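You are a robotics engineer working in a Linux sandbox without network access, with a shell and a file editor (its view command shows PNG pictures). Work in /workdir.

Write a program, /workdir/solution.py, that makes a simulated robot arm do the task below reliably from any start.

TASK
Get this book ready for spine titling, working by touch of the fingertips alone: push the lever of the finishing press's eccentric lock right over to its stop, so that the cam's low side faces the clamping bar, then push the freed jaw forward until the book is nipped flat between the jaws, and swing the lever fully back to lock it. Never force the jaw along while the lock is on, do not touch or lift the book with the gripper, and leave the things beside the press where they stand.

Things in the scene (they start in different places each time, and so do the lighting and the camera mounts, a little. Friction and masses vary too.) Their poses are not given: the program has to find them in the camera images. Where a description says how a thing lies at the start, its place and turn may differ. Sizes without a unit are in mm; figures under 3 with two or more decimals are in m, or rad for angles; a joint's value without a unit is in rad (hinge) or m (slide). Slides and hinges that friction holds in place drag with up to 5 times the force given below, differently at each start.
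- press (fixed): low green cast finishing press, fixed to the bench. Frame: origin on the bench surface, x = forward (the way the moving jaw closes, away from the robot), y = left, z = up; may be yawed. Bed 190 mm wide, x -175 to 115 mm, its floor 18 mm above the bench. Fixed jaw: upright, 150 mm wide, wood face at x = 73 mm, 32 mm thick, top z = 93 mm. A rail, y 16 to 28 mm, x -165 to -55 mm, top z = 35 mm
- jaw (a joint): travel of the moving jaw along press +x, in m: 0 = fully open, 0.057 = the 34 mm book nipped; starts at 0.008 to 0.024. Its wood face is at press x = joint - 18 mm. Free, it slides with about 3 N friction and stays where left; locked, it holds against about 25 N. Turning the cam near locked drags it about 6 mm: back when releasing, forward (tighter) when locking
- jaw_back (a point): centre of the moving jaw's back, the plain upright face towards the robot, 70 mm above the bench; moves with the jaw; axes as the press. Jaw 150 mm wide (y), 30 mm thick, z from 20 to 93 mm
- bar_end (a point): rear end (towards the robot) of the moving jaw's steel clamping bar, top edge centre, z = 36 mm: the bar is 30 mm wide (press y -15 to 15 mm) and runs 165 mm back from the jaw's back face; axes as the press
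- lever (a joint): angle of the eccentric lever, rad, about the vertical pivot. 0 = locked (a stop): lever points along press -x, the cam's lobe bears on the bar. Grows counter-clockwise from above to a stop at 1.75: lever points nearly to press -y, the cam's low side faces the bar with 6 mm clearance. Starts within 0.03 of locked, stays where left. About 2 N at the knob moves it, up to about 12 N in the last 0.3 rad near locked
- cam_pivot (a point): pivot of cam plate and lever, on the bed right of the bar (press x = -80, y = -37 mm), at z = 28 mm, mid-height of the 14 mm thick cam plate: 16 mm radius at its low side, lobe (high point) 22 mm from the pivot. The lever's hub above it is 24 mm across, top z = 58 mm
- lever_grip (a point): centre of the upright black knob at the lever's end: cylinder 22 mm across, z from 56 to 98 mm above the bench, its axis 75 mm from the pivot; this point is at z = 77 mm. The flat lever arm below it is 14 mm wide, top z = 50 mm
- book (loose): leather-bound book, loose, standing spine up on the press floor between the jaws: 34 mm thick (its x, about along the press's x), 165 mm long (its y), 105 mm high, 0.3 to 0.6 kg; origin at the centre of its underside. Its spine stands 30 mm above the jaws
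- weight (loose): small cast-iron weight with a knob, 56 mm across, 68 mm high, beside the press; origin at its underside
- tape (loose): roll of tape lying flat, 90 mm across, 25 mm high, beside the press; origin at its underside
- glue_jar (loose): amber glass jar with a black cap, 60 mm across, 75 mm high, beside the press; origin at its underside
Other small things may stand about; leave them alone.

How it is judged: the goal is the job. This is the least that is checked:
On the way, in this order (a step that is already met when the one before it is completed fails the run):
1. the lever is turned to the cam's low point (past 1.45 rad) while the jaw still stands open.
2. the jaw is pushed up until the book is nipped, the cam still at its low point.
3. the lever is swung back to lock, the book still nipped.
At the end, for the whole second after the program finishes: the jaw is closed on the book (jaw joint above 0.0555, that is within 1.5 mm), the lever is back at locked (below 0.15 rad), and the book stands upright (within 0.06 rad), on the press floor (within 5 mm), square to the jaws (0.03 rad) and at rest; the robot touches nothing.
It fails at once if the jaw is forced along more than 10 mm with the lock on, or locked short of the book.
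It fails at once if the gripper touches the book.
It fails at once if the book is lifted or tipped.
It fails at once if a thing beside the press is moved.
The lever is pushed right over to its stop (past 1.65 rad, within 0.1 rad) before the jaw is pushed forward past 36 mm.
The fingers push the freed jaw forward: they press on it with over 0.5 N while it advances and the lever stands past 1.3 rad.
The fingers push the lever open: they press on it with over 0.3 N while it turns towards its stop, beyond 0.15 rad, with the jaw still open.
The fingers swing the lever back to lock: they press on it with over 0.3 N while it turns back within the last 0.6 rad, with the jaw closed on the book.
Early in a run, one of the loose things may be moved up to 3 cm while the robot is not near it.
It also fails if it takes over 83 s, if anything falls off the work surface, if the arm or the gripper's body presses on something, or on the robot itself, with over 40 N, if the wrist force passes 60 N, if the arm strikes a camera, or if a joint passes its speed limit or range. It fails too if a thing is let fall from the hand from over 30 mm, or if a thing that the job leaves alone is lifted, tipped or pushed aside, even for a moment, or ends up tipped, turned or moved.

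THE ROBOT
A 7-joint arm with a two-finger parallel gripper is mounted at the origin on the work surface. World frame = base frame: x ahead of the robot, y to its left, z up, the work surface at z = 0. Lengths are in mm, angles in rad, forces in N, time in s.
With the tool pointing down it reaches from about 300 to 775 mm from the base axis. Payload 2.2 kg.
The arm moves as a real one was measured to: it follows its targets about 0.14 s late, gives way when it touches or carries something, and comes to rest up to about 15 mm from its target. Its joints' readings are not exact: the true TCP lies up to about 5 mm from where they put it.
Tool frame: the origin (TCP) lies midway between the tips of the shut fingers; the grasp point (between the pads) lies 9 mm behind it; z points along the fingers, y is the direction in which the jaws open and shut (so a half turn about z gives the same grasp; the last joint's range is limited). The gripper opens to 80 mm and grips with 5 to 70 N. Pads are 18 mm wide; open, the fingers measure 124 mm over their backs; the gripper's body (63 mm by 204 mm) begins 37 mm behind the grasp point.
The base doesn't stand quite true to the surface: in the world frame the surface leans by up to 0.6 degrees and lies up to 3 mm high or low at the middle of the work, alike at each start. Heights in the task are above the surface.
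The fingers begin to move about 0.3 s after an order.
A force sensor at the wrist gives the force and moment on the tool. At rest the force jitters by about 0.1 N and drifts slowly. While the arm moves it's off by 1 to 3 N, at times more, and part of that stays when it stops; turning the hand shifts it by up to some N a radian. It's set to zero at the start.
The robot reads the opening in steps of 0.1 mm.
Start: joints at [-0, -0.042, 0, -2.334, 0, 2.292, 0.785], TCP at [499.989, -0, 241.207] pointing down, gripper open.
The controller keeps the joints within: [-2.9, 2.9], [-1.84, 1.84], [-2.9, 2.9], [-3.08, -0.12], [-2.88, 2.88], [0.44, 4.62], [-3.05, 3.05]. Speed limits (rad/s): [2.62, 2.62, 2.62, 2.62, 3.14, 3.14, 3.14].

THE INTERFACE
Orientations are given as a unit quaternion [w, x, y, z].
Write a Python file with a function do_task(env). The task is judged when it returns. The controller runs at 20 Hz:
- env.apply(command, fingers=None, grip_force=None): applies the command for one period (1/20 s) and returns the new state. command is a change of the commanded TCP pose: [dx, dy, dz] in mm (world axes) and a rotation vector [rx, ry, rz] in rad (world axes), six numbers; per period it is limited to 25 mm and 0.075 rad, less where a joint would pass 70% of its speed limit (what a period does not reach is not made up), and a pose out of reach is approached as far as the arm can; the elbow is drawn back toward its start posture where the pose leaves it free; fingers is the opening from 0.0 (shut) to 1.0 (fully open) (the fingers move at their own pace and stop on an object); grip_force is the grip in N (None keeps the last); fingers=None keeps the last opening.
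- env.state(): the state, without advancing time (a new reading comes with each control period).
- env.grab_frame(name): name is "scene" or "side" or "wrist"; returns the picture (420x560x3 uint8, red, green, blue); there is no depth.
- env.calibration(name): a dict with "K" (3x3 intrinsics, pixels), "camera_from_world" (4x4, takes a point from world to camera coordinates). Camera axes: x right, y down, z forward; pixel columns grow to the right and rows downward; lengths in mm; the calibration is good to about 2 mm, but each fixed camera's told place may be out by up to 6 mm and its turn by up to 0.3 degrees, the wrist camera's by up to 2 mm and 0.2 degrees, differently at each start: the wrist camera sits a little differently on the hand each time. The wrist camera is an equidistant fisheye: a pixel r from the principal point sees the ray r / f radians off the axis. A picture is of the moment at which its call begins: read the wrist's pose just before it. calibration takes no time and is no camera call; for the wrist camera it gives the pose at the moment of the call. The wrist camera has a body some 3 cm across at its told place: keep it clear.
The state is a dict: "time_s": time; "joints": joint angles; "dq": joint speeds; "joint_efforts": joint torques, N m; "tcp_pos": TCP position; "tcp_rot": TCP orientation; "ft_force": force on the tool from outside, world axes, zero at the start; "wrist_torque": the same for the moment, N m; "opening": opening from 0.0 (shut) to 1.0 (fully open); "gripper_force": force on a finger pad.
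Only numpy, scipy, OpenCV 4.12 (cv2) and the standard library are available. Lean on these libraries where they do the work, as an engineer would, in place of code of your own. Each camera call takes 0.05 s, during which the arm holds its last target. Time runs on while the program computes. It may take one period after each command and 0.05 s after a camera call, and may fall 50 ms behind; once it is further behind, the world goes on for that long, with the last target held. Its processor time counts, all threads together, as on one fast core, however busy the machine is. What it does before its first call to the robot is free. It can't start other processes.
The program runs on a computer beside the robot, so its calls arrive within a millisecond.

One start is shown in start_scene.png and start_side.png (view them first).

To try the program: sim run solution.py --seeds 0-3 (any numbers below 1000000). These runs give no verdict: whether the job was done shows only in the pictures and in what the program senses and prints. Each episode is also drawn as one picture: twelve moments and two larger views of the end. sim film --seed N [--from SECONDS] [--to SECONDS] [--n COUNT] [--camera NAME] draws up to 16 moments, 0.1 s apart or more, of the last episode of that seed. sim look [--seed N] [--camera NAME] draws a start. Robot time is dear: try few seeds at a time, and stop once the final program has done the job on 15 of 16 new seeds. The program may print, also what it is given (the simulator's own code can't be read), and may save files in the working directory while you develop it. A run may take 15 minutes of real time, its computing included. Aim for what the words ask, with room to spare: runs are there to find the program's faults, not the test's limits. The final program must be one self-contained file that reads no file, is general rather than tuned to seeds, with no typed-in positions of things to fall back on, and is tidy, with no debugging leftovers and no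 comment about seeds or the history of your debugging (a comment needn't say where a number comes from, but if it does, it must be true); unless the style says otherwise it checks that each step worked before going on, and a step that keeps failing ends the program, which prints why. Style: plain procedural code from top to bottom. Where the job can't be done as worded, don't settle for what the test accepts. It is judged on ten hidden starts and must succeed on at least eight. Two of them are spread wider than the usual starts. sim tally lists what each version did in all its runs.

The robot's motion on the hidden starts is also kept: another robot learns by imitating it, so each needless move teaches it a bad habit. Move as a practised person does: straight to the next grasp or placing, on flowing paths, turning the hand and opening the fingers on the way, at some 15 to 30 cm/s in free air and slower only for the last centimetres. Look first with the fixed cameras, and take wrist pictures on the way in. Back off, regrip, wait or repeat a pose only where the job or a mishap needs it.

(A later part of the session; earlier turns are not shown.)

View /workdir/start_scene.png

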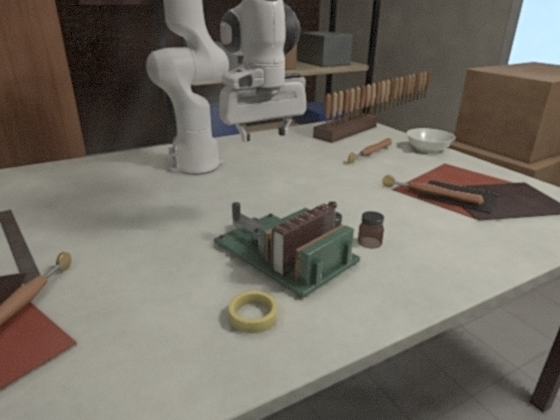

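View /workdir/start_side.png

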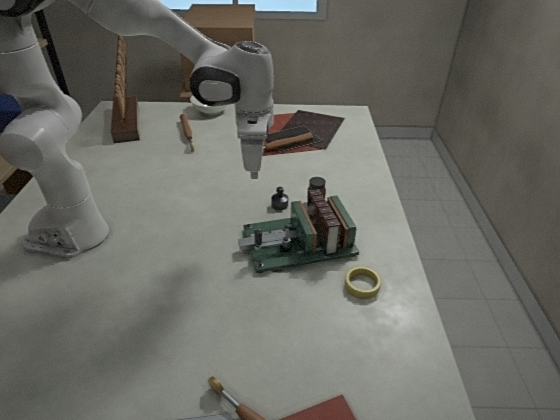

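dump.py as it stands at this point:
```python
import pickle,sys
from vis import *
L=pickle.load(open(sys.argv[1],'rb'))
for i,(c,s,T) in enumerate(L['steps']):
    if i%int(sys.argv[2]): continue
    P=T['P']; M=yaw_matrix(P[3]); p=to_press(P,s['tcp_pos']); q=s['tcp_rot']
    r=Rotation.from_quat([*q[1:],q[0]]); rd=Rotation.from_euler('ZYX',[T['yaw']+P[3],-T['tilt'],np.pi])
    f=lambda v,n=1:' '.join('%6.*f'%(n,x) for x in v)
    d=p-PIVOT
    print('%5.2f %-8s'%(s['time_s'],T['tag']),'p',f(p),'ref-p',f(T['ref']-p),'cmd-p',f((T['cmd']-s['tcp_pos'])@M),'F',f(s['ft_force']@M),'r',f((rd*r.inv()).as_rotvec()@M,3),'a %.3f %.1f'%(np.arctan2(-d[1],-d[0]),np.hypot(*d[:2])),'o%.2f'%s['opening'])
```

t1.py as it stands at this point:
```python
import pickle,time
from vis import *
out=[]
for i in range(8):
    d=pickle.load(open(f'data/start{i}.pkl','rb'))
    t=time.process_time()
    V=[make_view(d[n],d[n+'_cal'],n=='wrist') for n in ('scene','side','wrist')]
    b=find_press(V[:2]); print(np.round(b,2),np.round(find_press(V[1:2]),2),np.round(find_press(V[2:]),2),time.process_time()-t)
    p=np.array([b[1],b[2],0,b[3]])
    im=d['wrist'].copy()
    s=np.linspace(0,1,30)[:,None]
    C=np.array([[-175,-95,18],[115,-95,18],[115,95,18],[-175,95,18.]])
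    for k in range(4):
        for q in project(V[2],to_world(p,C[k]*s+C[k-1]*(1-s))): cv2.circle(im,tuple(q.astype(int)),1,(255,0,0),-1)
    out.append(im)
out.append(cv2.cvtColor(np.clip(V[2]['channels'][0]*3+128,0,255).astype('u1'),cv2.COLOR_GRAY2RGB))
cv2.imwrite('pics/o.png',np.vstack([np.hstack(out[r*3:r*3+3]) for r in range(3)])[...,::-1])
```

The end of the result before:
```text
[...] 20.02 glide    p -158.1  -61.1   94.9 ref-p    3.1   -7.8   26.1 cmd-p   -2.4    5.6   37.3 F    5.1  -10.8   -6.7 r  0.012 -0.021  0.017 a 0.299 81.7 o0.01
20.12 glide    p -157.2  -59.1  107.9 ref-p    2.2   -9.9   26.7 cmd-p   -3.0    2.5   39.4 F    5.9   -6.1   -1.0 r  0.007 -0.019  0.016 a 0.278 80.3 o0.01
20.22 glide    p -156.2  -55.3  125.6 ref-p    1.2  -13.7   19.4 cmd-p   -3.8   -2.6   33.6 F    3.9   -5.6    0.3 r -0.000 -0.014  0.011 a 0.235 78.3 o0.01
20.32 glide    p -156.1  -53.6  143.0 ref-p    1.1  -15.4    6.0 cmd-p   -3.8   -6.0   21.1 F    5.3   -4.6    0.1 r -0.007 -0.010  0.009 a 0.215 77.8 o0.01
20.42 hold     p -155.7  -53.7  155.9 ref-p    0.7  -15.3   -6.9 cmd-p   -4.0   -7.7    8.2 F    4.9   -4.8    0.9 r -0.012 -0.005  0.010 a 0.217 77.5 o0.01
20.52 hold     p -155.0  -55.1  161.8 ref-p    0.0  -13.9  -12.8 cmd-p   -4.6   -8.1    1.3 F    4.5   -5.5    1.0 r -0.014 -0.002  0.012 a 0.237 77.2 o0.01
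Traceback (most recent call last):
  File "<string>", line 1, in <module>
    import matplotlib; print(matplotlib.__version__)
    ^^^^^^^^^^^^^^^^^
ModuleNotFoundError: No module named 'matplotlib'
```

```bash
cd /workdir; cat > frames.py <<'E'
import pickle,sys,cv2,numpy as np
L=pickle.load(open(sys.argv[1],'rb'))
ims=[]
for n,s,c,im in L['frames']:
    if n!='wrist': continue
    im=cv2.resize(im,None,fx=.7,fy=.7,interpolation=cv2.INTER_AREA); cv2.putText(im,'%d %.2f'%(len(ims),s['time_s']),(5,285),0,.6,(255,255,0),2); ims.append(im)
while len(ims)%5: ims.append(ims[0]*0)
cv2.imwrite('pics/o.png',np.vstack([np.hstack(ims[i:i+5]) for i in range(0,len(ims),5)])[...,::-1])
E
python3 frames.py data/run_21033.pkl
cat > ident.py <<'E'
import pickle,numpy as np
from scipy.optimize import least_squares
np.set_printoptions(precision=3,suppress=True,linewidth=150)
for f in ('21033','78890'):
    L=pickle.load(open(f'data/run_{f}.pkl','rb'))
    t=np.array([s['time_s'] for _,s,_ in L['steps']]); x=np.array([s['tcp_pos'] for _,s,_ in L['steps']]); u=np.array([T['cmd'] for *_,T in L['steps']]); F=np.array([s['ft_force'] for _,s,_ in L['steps']])
    tt=np.arange(t[0],t[-1],.05); 
    xi=np.column_stack([np.interp(tt,t,x[:,k]) for k in range(3)])
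    ui=u[np.searchsorted(t,tt+1e-3,side='right')-1]
    Fi=np.column_stack([np.interp(tt,t,F[:,k]) for k in range(3)])
    tag=np.array([T['tag'] for *_,T in L['steps']])[np.searchsorted(t,tt+1e-3,side='right')-1]
    v=np.diff(xi,axis=0,prepend=xi[:1])
    for k in range(3):
        i=np.array([j for j in range(4,len(tt)) if tag[j]=='glide' and abs(v[j,k])>.5 and np.linalg.norm(Fi[j])<8])
        A=np.column_stack([v[i-1,k],ui[i,k]-xi[i-1,k],ui[i-1,k]-xi[i-1,k],ui[i-2,k]-xi[i-1,k],np.sign(v[i,k]),np.ones(len(i))])
        c=np.linalg.lstsq(A,v[i,k],rcond=None)[0]; print(f,k,len(i),c,np.std(A@c-v[i,k]))
E
python3 ident.py; python3 dump.py data/run_78890.pkl 5
```

View /workdir/pics/o.png

```text
21033 0 89 [ 0.751  0.059  0.008 -0.044  0.113 -0.006] 0.23856579461544042
21033 1 87 [ 0.741  0.05   0.014  0.039 -0.047 -0.141] 0.34493379639318666
21033 2 84 [ 0.815  0.052 -0.03   0.017  0.043 -0.125] 0.2812977540960249
78890 0 67 [ 0.715  0.033  0.023 -0.044  0.153 -0.027] 0.16718318608757696
78890 1 85 [ 0.705  0.014  0.054  0.071 -0.305 -0.102] 0.3454852862805531
78890 2 81 [ 0.748  0.015  0.04   0.011  0.013 -0.203] 0.26898385125435437
 0.28 glide    p -143.6  -62.1  247.9 ref-p   -0.0    0.2   -0.4 cmd-p   -0.0    0.2   -0.4 F   -0.0   -0.0   -0.1 r -0.000 -0.001 -0.002 a 0.376 68.3 o1.00
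 0.53 glide    p -145.0  -61.6  245.6 ref-p    0.1    6.6   -9.6 cmd-p    0.1    6.7   -9.8 F    0.0    0.8    0.9 r -0.002 -0.006 -0.060 a 0.362 69.5 o1.00
 0.78 glide    p -147.5  -53.3  228.7 ref-p    0.1   11.3  -16.5 cmd-p    0.5   12.8  -18.1 F   -0.1    0.2   -1.2 r -0.002 -0.008 -0.106 a 0.237 69.5 o0.74
 1.07 glide    p -150.1  -33.7  194.0 ref-p   -0.1    5.9  -12.2 cmd-p    0.6    8.6  -15.1 F   -1.8    0.7    0.5 r -0.004 -0.011 -0.119 a -0.047 70.2 o0.37
 1.32 glide    p -152.1  -22.4  166.8 ref-p   -0.5    6.1  -16.9 cmd-p    0.4    9.2  -20.3 F   -1.1   -0.1    1.0 r -0.005 -0.008 -0.146 a -0.200 73.6 o0.06
 1.62 glide    p -154.1  -10.1  133.1 ref-p   -0.0    0.7  -12.3 cmd-p    1.1    3.8  -16.2 F   -2.6    1.4   -0.8 r -0.007 -0.009 -0.136 a -0.349 78.8 o0.01
 1.93 glide    p -155.0   -5.2  105.5 ref-p    0.2   -1.6   -7.9 cmd-p    1.4    0.8  -11.9 F   -2.2    0.1    0.5 r -0.006 -0.010 -0.114 a -0.401 81.5 o0.01
 2.23 glide    p -156.5   -6.0   85.5 ref-p    1.5   -0.8   -2.5 cmd-p    2.9    1.2   -6.4 F   -1.7    1.0   -0.3 r -0.000 -0.012 -0.078 a -0.385 82.6 o0.01
 2.48 hold     p -157.5   -6.7   77.4 ref-p    2.5   -0.3    1.6 cmd-p    4.5    1.6   -1.7 F   -3.4    0.8   -0.2 r  0.001 -0.013 -0.039 a -0.373 83.2 o0.01
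 2.73 hold     p -157.6   -6.8   76.4 ref-p    2.6   -0.2    2.6 cmd-p    5.4    1.6   -0.1 F   -3.5    0.9    0.1 r  0.002 -0.013 -0.025 a -0.371 83.3 o0.01
 3.02 sweep    p -157.4   -7.7   76.7 ref-p    2.4   -8.3    2.3 cmd-p    6.0   -6.5    0.5 F   -3.5    1.1    0.1 r  0.002 -0.012 -0.022 a -0.362 82.8 o0.01
 3.27 sweep    p -157.1  -17.5   77.8 ref-p   -0.3  -13.8    1.2 cmd-p    3.6  -12.0   -0.1 F   -2.5    1.6   -0.7 r  0.005 -0.009  0.102 a -0.248 79.6 o0.01
 3.52 sweep    p -158.9  -26.1   77.8 ref-p    1.9  -20.7    1.2 cmd-p    5.1  -19.1    0.2 F  -10.9    8.5    6.7 r -0.003 -0.009  0.119 a -0.137 79.6 o0.01
 3.77 sweep    p -160.5  -38.0   78.0 ref-p    7.0  -23.9    1.0 cmd-p    8.7  -23.1    0.3 F   -4.5    6.3    0.6 r -0.010 -0.007  0.123 a 0.012 80.5 o0.01
 4.03 sweep    p -157.7  -59.4   78.1 ref-p   10.6  -16.6    0.9 cmd-p   11.1  -16.8    0.5 F   -4.1    3.7   -1.1 r -0.007 -0.000  0.127 a 0.281 80.9 o0.01
 4.28 sweep    p -151.9  -75.3   78.2 ref-p   13.9  -13.3    0.8 cmd-p   14.0  -14.0    0.6 F   -2.7    2.0   -0.4 r -0.007 -0.002  0.129 a 0.489 81.5 o0.01
 4.53 sweep    p -144.2  -88.3   78.4 ref-p   17.6  -10.7    0.6 cmd-p   17.4  -12.1    0.7 F   -2.2    1.2    0.1 r -0.006 -0.005  0.130 a 0.674 82.2 o0.01
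 4.78 sweep    p -133.7 -100.1   78.5 ref-p   20.3   -6.9    0.5 cmd-p   20.0   -8.9    0.7 F   -3.7   -0.2   -0.2 r -0.004 -0.007  0.131 a 0.866 82.9 o0.01
 5.03 sweep    p -120.8 -109.9   78.7 ref-p   22.0   -2.4    0.3 cmd-p   21.7   -4.9    0.7 F   -3.9   -1.2   -0.1 r -0.003 -0.007  0.132 a 1.060 83.5 o0.01
 5.28 sweep    p -108.6 -115.8   78.7 ref-p   15.5    2.3    0.3 cmd-p   15.1   -0.2    0.7 F   -2.5   -1.4   -0.2 r -0.003 -0.005  0.070 a 1.223 83.8 o0.01
 5.53 sweep    p -102.2 -118.1   78.8 ref-p   14.9    3.8    0.2 cmd-p   14.5    1.8    0.7 F   -2.1   -1.4    0.4 r -0.002 -0.003  0.065 a 1.303 84.1 o0.01
 5.78 sweep    p  -97.1 -119.4   78.8 ref-p   15.3    5.8    0.2 cmd-p   14.8    4.4    0.7 F   -2.2   -0.6   -0.2 r -0.003 -0.002  0.028 a 1.367 84.1 o0.01
 6.03 sweep    p  -91.8 -119.9   78.9 ref-p   15.5    7.3    0.1 cmd-p   14.8    7.0    0.7 F   -2.3   -3.2   -0.7 r -0.003 -0.001  0.022 a 1.430 83.7 o0.01
 6.28 sweep    p  -86.2 -120.1   79.0 ref-p   15.5    8.6    0.0 cmd-p   14.5    9.7    0.7 F   -2.1   -3.8   -0.4 r  0.001  0.000  0.018 a 1.496 83.3 o0.01
 6.53 sweep    p  -83.5 -119.6   79.1 ref-p   18.3    9.0   -0.1 cmd-p   17.0   11.8    0.5 F   -5.2   -5.0    1.2 r  0.005 -0.007  0.013 a 1.529 82.6 o0.01
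 6.78 sweep    p  -83.3 -119.6   79.3 ref-p   23.7   10.1   -0.3 cmd-p   22.1   14.5    0.3 F   -7.5   -4.6    1.5 r  0.009 -0.016  0.010 a 1.530 82.7 o0.01
 7.03 glide    p  -83.4 -119.6   79.3 ref-p   22.7    9.9   -0.3 cmd-p   22.3   16.3    0.2 F   -8.5   -5.0    2.9 r  0.014 -0.022  0.007 a 1.530 82.7 o0.01
 7.28 glide    p  -83.5 -119.7   79.1 ref-p    0.2    5.9   -0.1 cmd-p    6.2   15.2    0.3 F   -7.2   -4.0    5.5 r  0.015 -0.023  0.009 a 1.528 82.8 o0.01
 7.58 glide    p  -85.4 -113.0   75.0 ref-p  -10.8   -2.5    4.0 cmd-p   -4.5    8.5    4.5 F    0.7    0.8   -0.1 r  0.006 -0.016  0.005 a 1.500 76.2 o0.01
 7.83 glide    p  -87.4 -104.9   71.8 ref-p   -9.8    8.8    6.8 cmd-p   -6.5   18.2    9.1 F    0.8    0.3    1.1 r  0.005 -0.027 -0.014 a 1.463 68.3 o0.01
 8.12 glide    p  -89.4  -76.9   71.9 ref-p   -8.2   15.8    6.0 cmd-p   -7.5   25.3   10.3 F    1.8    0.1    0.0 r  0.005 -0.034 -0.038 a 1.339 41.0 o0.01
 8.38 glide    p  -88.7  -39.2   73.3 ref-p   -4.5   11.9    3.5 cmd-p   -6.3   21.7    9.4 F    0.8    0.6    1.9 r  0.007 -0.039 -0.047 a 0.249 9.0 o0.01
 8.68 glide    p  -85.5   -8.7   74.9 ref-p    4.2    2.1    0.9 cmd-p    1.0   10.3    7.7 F    0.2    0.6   -1.0 r  0.005 -0.036 -0.046 a -1.379 28.8 o0.01
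 8.97 glide    p  -75.5    5.3   79.2 ref-p    9.0   -5.7   -4.0 cmd-p    5.9    1.1    2.6 F   -0.1    0.5   -0.0 r  0.002 -0.025 -0.038 a -1.676 42.6 o0.01
 9.22 hold     p  -71.2    4.9   81.7 ref-p   10.0   -4.9   -6.7 cmd-p    8.9    0.0   -1.6 F    0.7    0.4    0.6 r  0.004 -0.016 -0.028 a -1.778 42.8 o0.01
 9.53 jaw      p  -67.0    2.6   81.5 ref-p   13.3   -2.6   -6.5 cmd-p   13.4    1.2   -3.5 F   -0.3    0.6    0.1 r  0.004 -0.011 -0.023 a -1.888 41.7 o0.01
 9.78 jaw      p  -55.6    1.7   80.2 ref-p   14.4   -1.7   -5.2 cmd-p   14.5    1.4   -4.1 F   -0.1    0.2    1.1 r  0.006 -0.001 -0.023 a -2.133 45.8 o0.01
10.03 jaw      p  -43.8    1.3   77.6 ref-p   15.2   -1.3   -2.6 cmd-p   15.2    1.4   -2.7 F   -8.8    1.7    8.9 r  0.006  0.002 -0.022 a -2.328 52.6 o0.01
10.28 jaw      p  -43.7    1.3   78.0 ref-p   27.5   -1.3   -3.0 cmd-p   27.6    1.0   -3.9 F  -12.0    0.8    6.1 r  0.004 -0.021 -0.021 a -2.330 52.7 o0.01
10.53 jaw      p  -37.6    1.2   78.2 ref-p   32.4   -1.2   -3.2 cmd-p   32.5    0.7   -5.0 F  -12.6    0.9    6.4 r  0.003 -0.031 -0.020 a -2.408 57.1 o0.01
10.78 jaw      p  -27.5    1.1   78.2 ref-p   27.3   -1.1   -3.2 cmd-p   27.4    0.4   -5.9 F  -12.1    2.2    7.3 r  0.003 -0.027 -0.021 a -2.513 64.9 o0.01
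11.03 jaw      p  -21.4    1.1   78.2 ref-p   26.3   -1.1   -3.2 cmd-p   26.3    0.1   -6.9 F  -12.4    1.7    7.9 r  0.003 -0.025 -0.021 a -2.565 69.8 o0.01
11.28 jaw      p  -16.3    1.0   78.2 ref-p   26.1   -1.0   -3.2 cmd-p   26.1   -0.2   -7.9 F  -11.9    2.2    8.2 r  0.003 -0.024 -0.021 a -2.603 74.2 o0.01
11.53 jaw      p  -10.9    1.0   78.2 ref-p   25.7   -1.0   -3.2 cmd-p   25.7   -0.4   -8.8 F  -12.1    1.5    8.3 r  0.003 -0.023 -0.021 a -2.639 78.9 o0.01
11.78 jaw      p   -6.6    1.0   78.2 ref-p   26.5   -1.0   -3.2 cmd-p   26.5   -0.7   -9.9 F  -13.2    2.3    9.4 r  0.002 -0.025 -0.021 a -2.664 82.6 o0.01
12.03 jaw      p   -2.9    0.9   78.3 ref-p   27.8   -0.9   -3.3 cmd-p   27.8   -0.9  -10.9 F  -14.2    2.0   10.6 r  0.002 -0.028 -0.021 a -2.684 85.9 o0.01
12.28 jaw      p    1.5    0.9   78.3 ref-p   28.3   -0.9   -3.3 cmd-p   28.4   -1.2  -11.9 F  -14.5    2.7   10.8 r  0.001 -0.028 -0.021 a -2.706 89.9 o0.01
12.53 jaw      p    4.1    0.9   78.4 ref-p   30.7   -0.9   -3.4 cmd-p   30.7   -1.4  -13.0 F  -19.0    2.9   14.2 r  0.000 -0.035 -0.021 a -2.719 92.3 o0.01
12.78 holdpush p    4.1    0.9   78.5 ref-p   31.7   -0.9   -3.5 cmd-p   31.7   -1.7  -14.1 F  -19.7    3.1   14.2 r -0.000 -0.042 -0.020 a -2.719 92.3 o0.01
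13.03 glide    p    4.0    0.9   78.5 ref-p   16.3   -1.9   -3.2 cmd-p   25.6   -3.0  -14.9 F  -17.6    3.0   13.9 r -0.001 -0.032 -0.008 a -2.718 92.2 o0.01
13.32 glide    p    3.6    0.5   78.1 ref-p   -9.6  -12.3   -1.9 cmd-p    4.6  -14.0  -14.5 F   -5.1    4.1    6.2 r -0.000 -0.001  0.016 a -2.720 91.6 o0.01
13.62 glide    p   -6.2  -24.8   63.7 ref-p  -15.4  -14.7   13.7 cmd-p   -3.0  -18.0    2.2 F    0.9    0.5    0.1 r  0.006  0.020  0.025 a -2.978 74.8 o0.01
13.93 glide    p  -16.9  -60.6   63.2 ref-p  -10.6  -14.1   15.2 cmd-p   -1.1  -17.1    8.2 F    0.7    1.1    0.2 r  0.004  0.026  0.030 a 2.784 67.4 o0.01
14.22 glide    p  -23.8  -94.1   69.4 ref-p   -8.4   -4.3    9.5 cmd-p   -1.3   -7.9    6.4 F    0.5    0.0    1.9 r -0.003  0.021  0.027 a 2.348 80.1 o0.01
14.47 glide    p  -28.3 -104.4   71.0 ref-p   -8.3   -0.8    8.0 cmd-p   -3.2   -3.8    7.4 F    0.9    1.5   -0.2 r -0.008  0.019  0.026 a 2.226 84.9 o0.01
14.72 hold     p  -30.5 -105.4   70.7 ref-p   -6.6   -0.0    8.3 cmd-p   -3.6   -3.0   10.2 F    1.2    0.9    0.0 r -0.010  0.011  0.018 a 2.197 84.5 o0.01
15.03 sweep    p  -32.5 -108.2   72.8 ref-p  -19.2   -1.1    6.2 cmd-p  -16.3   -3.7   10.3 F    1.5    0.4    0.1 r -0.007  0.010 -0.049 a 2.159 85.6 o0.01
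15.28 sweep    p  -47.2 -117.6   74.1 ref-p  -19.4    4.1    4.9 cmd-p  -16.5    2.4   10.7 F    3.8    1.5   -3.6 r -0.001 -0.004 -0.127 a 1.957 87.0 o0.01
15.53 sweep    p  -59.5 -121.5   74.3 ref-p  -22.5    6.9    4.7 cmd-p  -19.4    6.0   11.9 F    3.3   -0.1   -1.9 r  0.002 -0.005 -0.136 a 1.808 87.0 o0.01
15.78 sweep    p  -74.9 -123.5   74.3 ref-p  -22.6   10.8    4.7 cmd-p  -19.4   10.1   13.3 F    3.2   -2.1   -5.1 r  0.006 -0.008 -0.137 a 1.630 86.6 o0.01
16.02 sweep    p  -91.3 -122.2   74.8 ref-p  -20.8   14.5    4.2 cmd-p  -17.7   13.7   14.2 F    1.3   -2.9   -3.8 r  0.008 -0.012 -0.136 a 1.439 85.9 o0.01
16.27 sweep    p -107.1 -117.5   76.0 ref-p  -18.4   17.6    3.0 cmd-p  -15.6   16.5   14.1 F    0.9   -3.0   -4.0 r  0.009 -0.015 -0.135 a 1.246 84.9 o0.01
16.52 sweep    p -122.0 -109.6   76.9 ref-p  -15.1   20.1    2.1 cmd-p  -13.0   18.6   14.0 F   -1.8   -4.3   -4.6 r  0.010 -0.020 -0.134 a 1.047 83.9 o0.01
16.77 sweep    p -135.3  -98.8   77.3 ref-p  -11.1   21.7    1.7 cmd-p   -9.9   19.8   14.2 F   -2.2   -4.1   -3.6 r  0.010 -0.024 -0.134 a 0.841 82.9 o0.01
17.02 sweep    p -146.0  -85.5   77.7 ref-p   -5.6   18.7    1.3 cmd-p   -5.4   16.7   14.3 F   -3.2   -3.1   -3.1 r  0.010 -0.027 -0.092 a 0.633 81.9 o0.01
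17.27 sweep    p -150.5  -77.9   78.5 ref-p   -3.2   16.5    0.5 cmd-p   -3.5   14.5   13.7 F   -2.0   -4.4   -5.3 r  0.010 -0.025 -0.064 a 0.526 81.5 o0.01
17.52 sweep    p -151.5  -76.8   78.5 ref-p   -3.5   21.1    0.5 cmd-p   -4.5   19.0   13.9 F   -1.6   -5.1   -4.6 r  0.011 -0.021 -0.041 a 0.508 81.9 o0.01
17.77 sweep    p -152.5  -75.1   78.5 ref-p   -2.5   25.0    0.5 cmd-p   -4.5   22.9   14.1 F   -1.9   -6.8   -5.2 r  0.012 -0.018 -0.010 a 0.484 81.9 o0.01
18.02 sweep    p -153.5  -72.2   78.4 ref-p   -1.5   27.7    0.6 cmd-p   -4.1   25.7   14.3 F   -2.1   -8.4   -5.1 r  0.011 -0.017 -0.002 a 0.447 81.5 o0.01
18.27 sweep    p -154.7  -67.9   78.4 ref-p   -0.3   29.0    0.6 cmd-p   -3.3   26.9   14.5 F   -7.5  -12.0   -2.1 r  0.008 -0.017  0.002 a 0.392 80.8 o0.01
18.52 sweep    p -155.5  -64.6   78.4 ref-p    0.5   31.3    0.6 cmd-p   -2.4   29.2   14.7 F   -5.6  -10.7   -3.3 r  0.009 -0.015  0.007 a 0.350 80.4 o0.01
18.77 sweep    p -156.5  -59.1   78.4 ref-p    1.5   31.5    0.6 cmd-p   -1.1   29.4   14.9 F   -5.7  -10.5   -3.6 r  0.007 -0.016  0.008 a 0.281 79.7 o0.01
19.02 holdpush p -156.4  -58.5   78.7 ref-p    1.4   35.3    0.3 cmd-p   -0.7   33.3   14.7 F   -5.0  -15.8   -5.0 r  0.010 -0.015  0.011 a 0.274 79.4 o0.01
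19.27 glide    p -156.5  -58.5   78.7 ref-p    1.5   32.7    0.3 cmd-p   -0.2   34.9   14.8 F   -4.0  -15.6   -5.1 r  0.011 -0.016  0.011 a 0.274 79.4 o0.01
19.52 glide    p -156.5  -58.6   78.7 ref-p    1.5   12.6    0.9 cmd-p    0.3   24.3   15.5 F   -3.0  -11.9   -5.6 r  0.009 -0.015  0.013 a 0.276 79.5 o0.01
19.82 glide    p -156.4  -59.1   79.1 ref-p    1.4   -4.1    8.6 cmd-p    0.6   11.5   23.5 F   -3.5   -5.5   -7.0 r  0.005 -0.013  0.015 a 0.282 79.6 o0.01
20.12 glide    p -154.4  -59.2   98.1 ref-p   -0.6   -9.4   16.0 cmd-p   -1.1    5.1   32.8 F   -4.5   -0.8   -2.6 r -0.001 -0.010  0.013 a 0.290 77.6 o0.01
20.38 glide    p -151.2  -55.6  134.8 ref-p   -3.8  -13.4   10.2 cmd-p   -4.9   -2.0   27.8 F   -3.1    0.6    0.4 r -0.009 -0.000  0.003 a 0.255 73.6 o0.01
20.62 hold     p -152.0  -58.5  161.7 ref-p   -3.0  -10.5  -12.7 cmd-p   -5.2   -3.0    3.5 F   -4.3    0.1    0.8 r -0.011  0.008  0.004 a 0.290 75.2 o0.01
```

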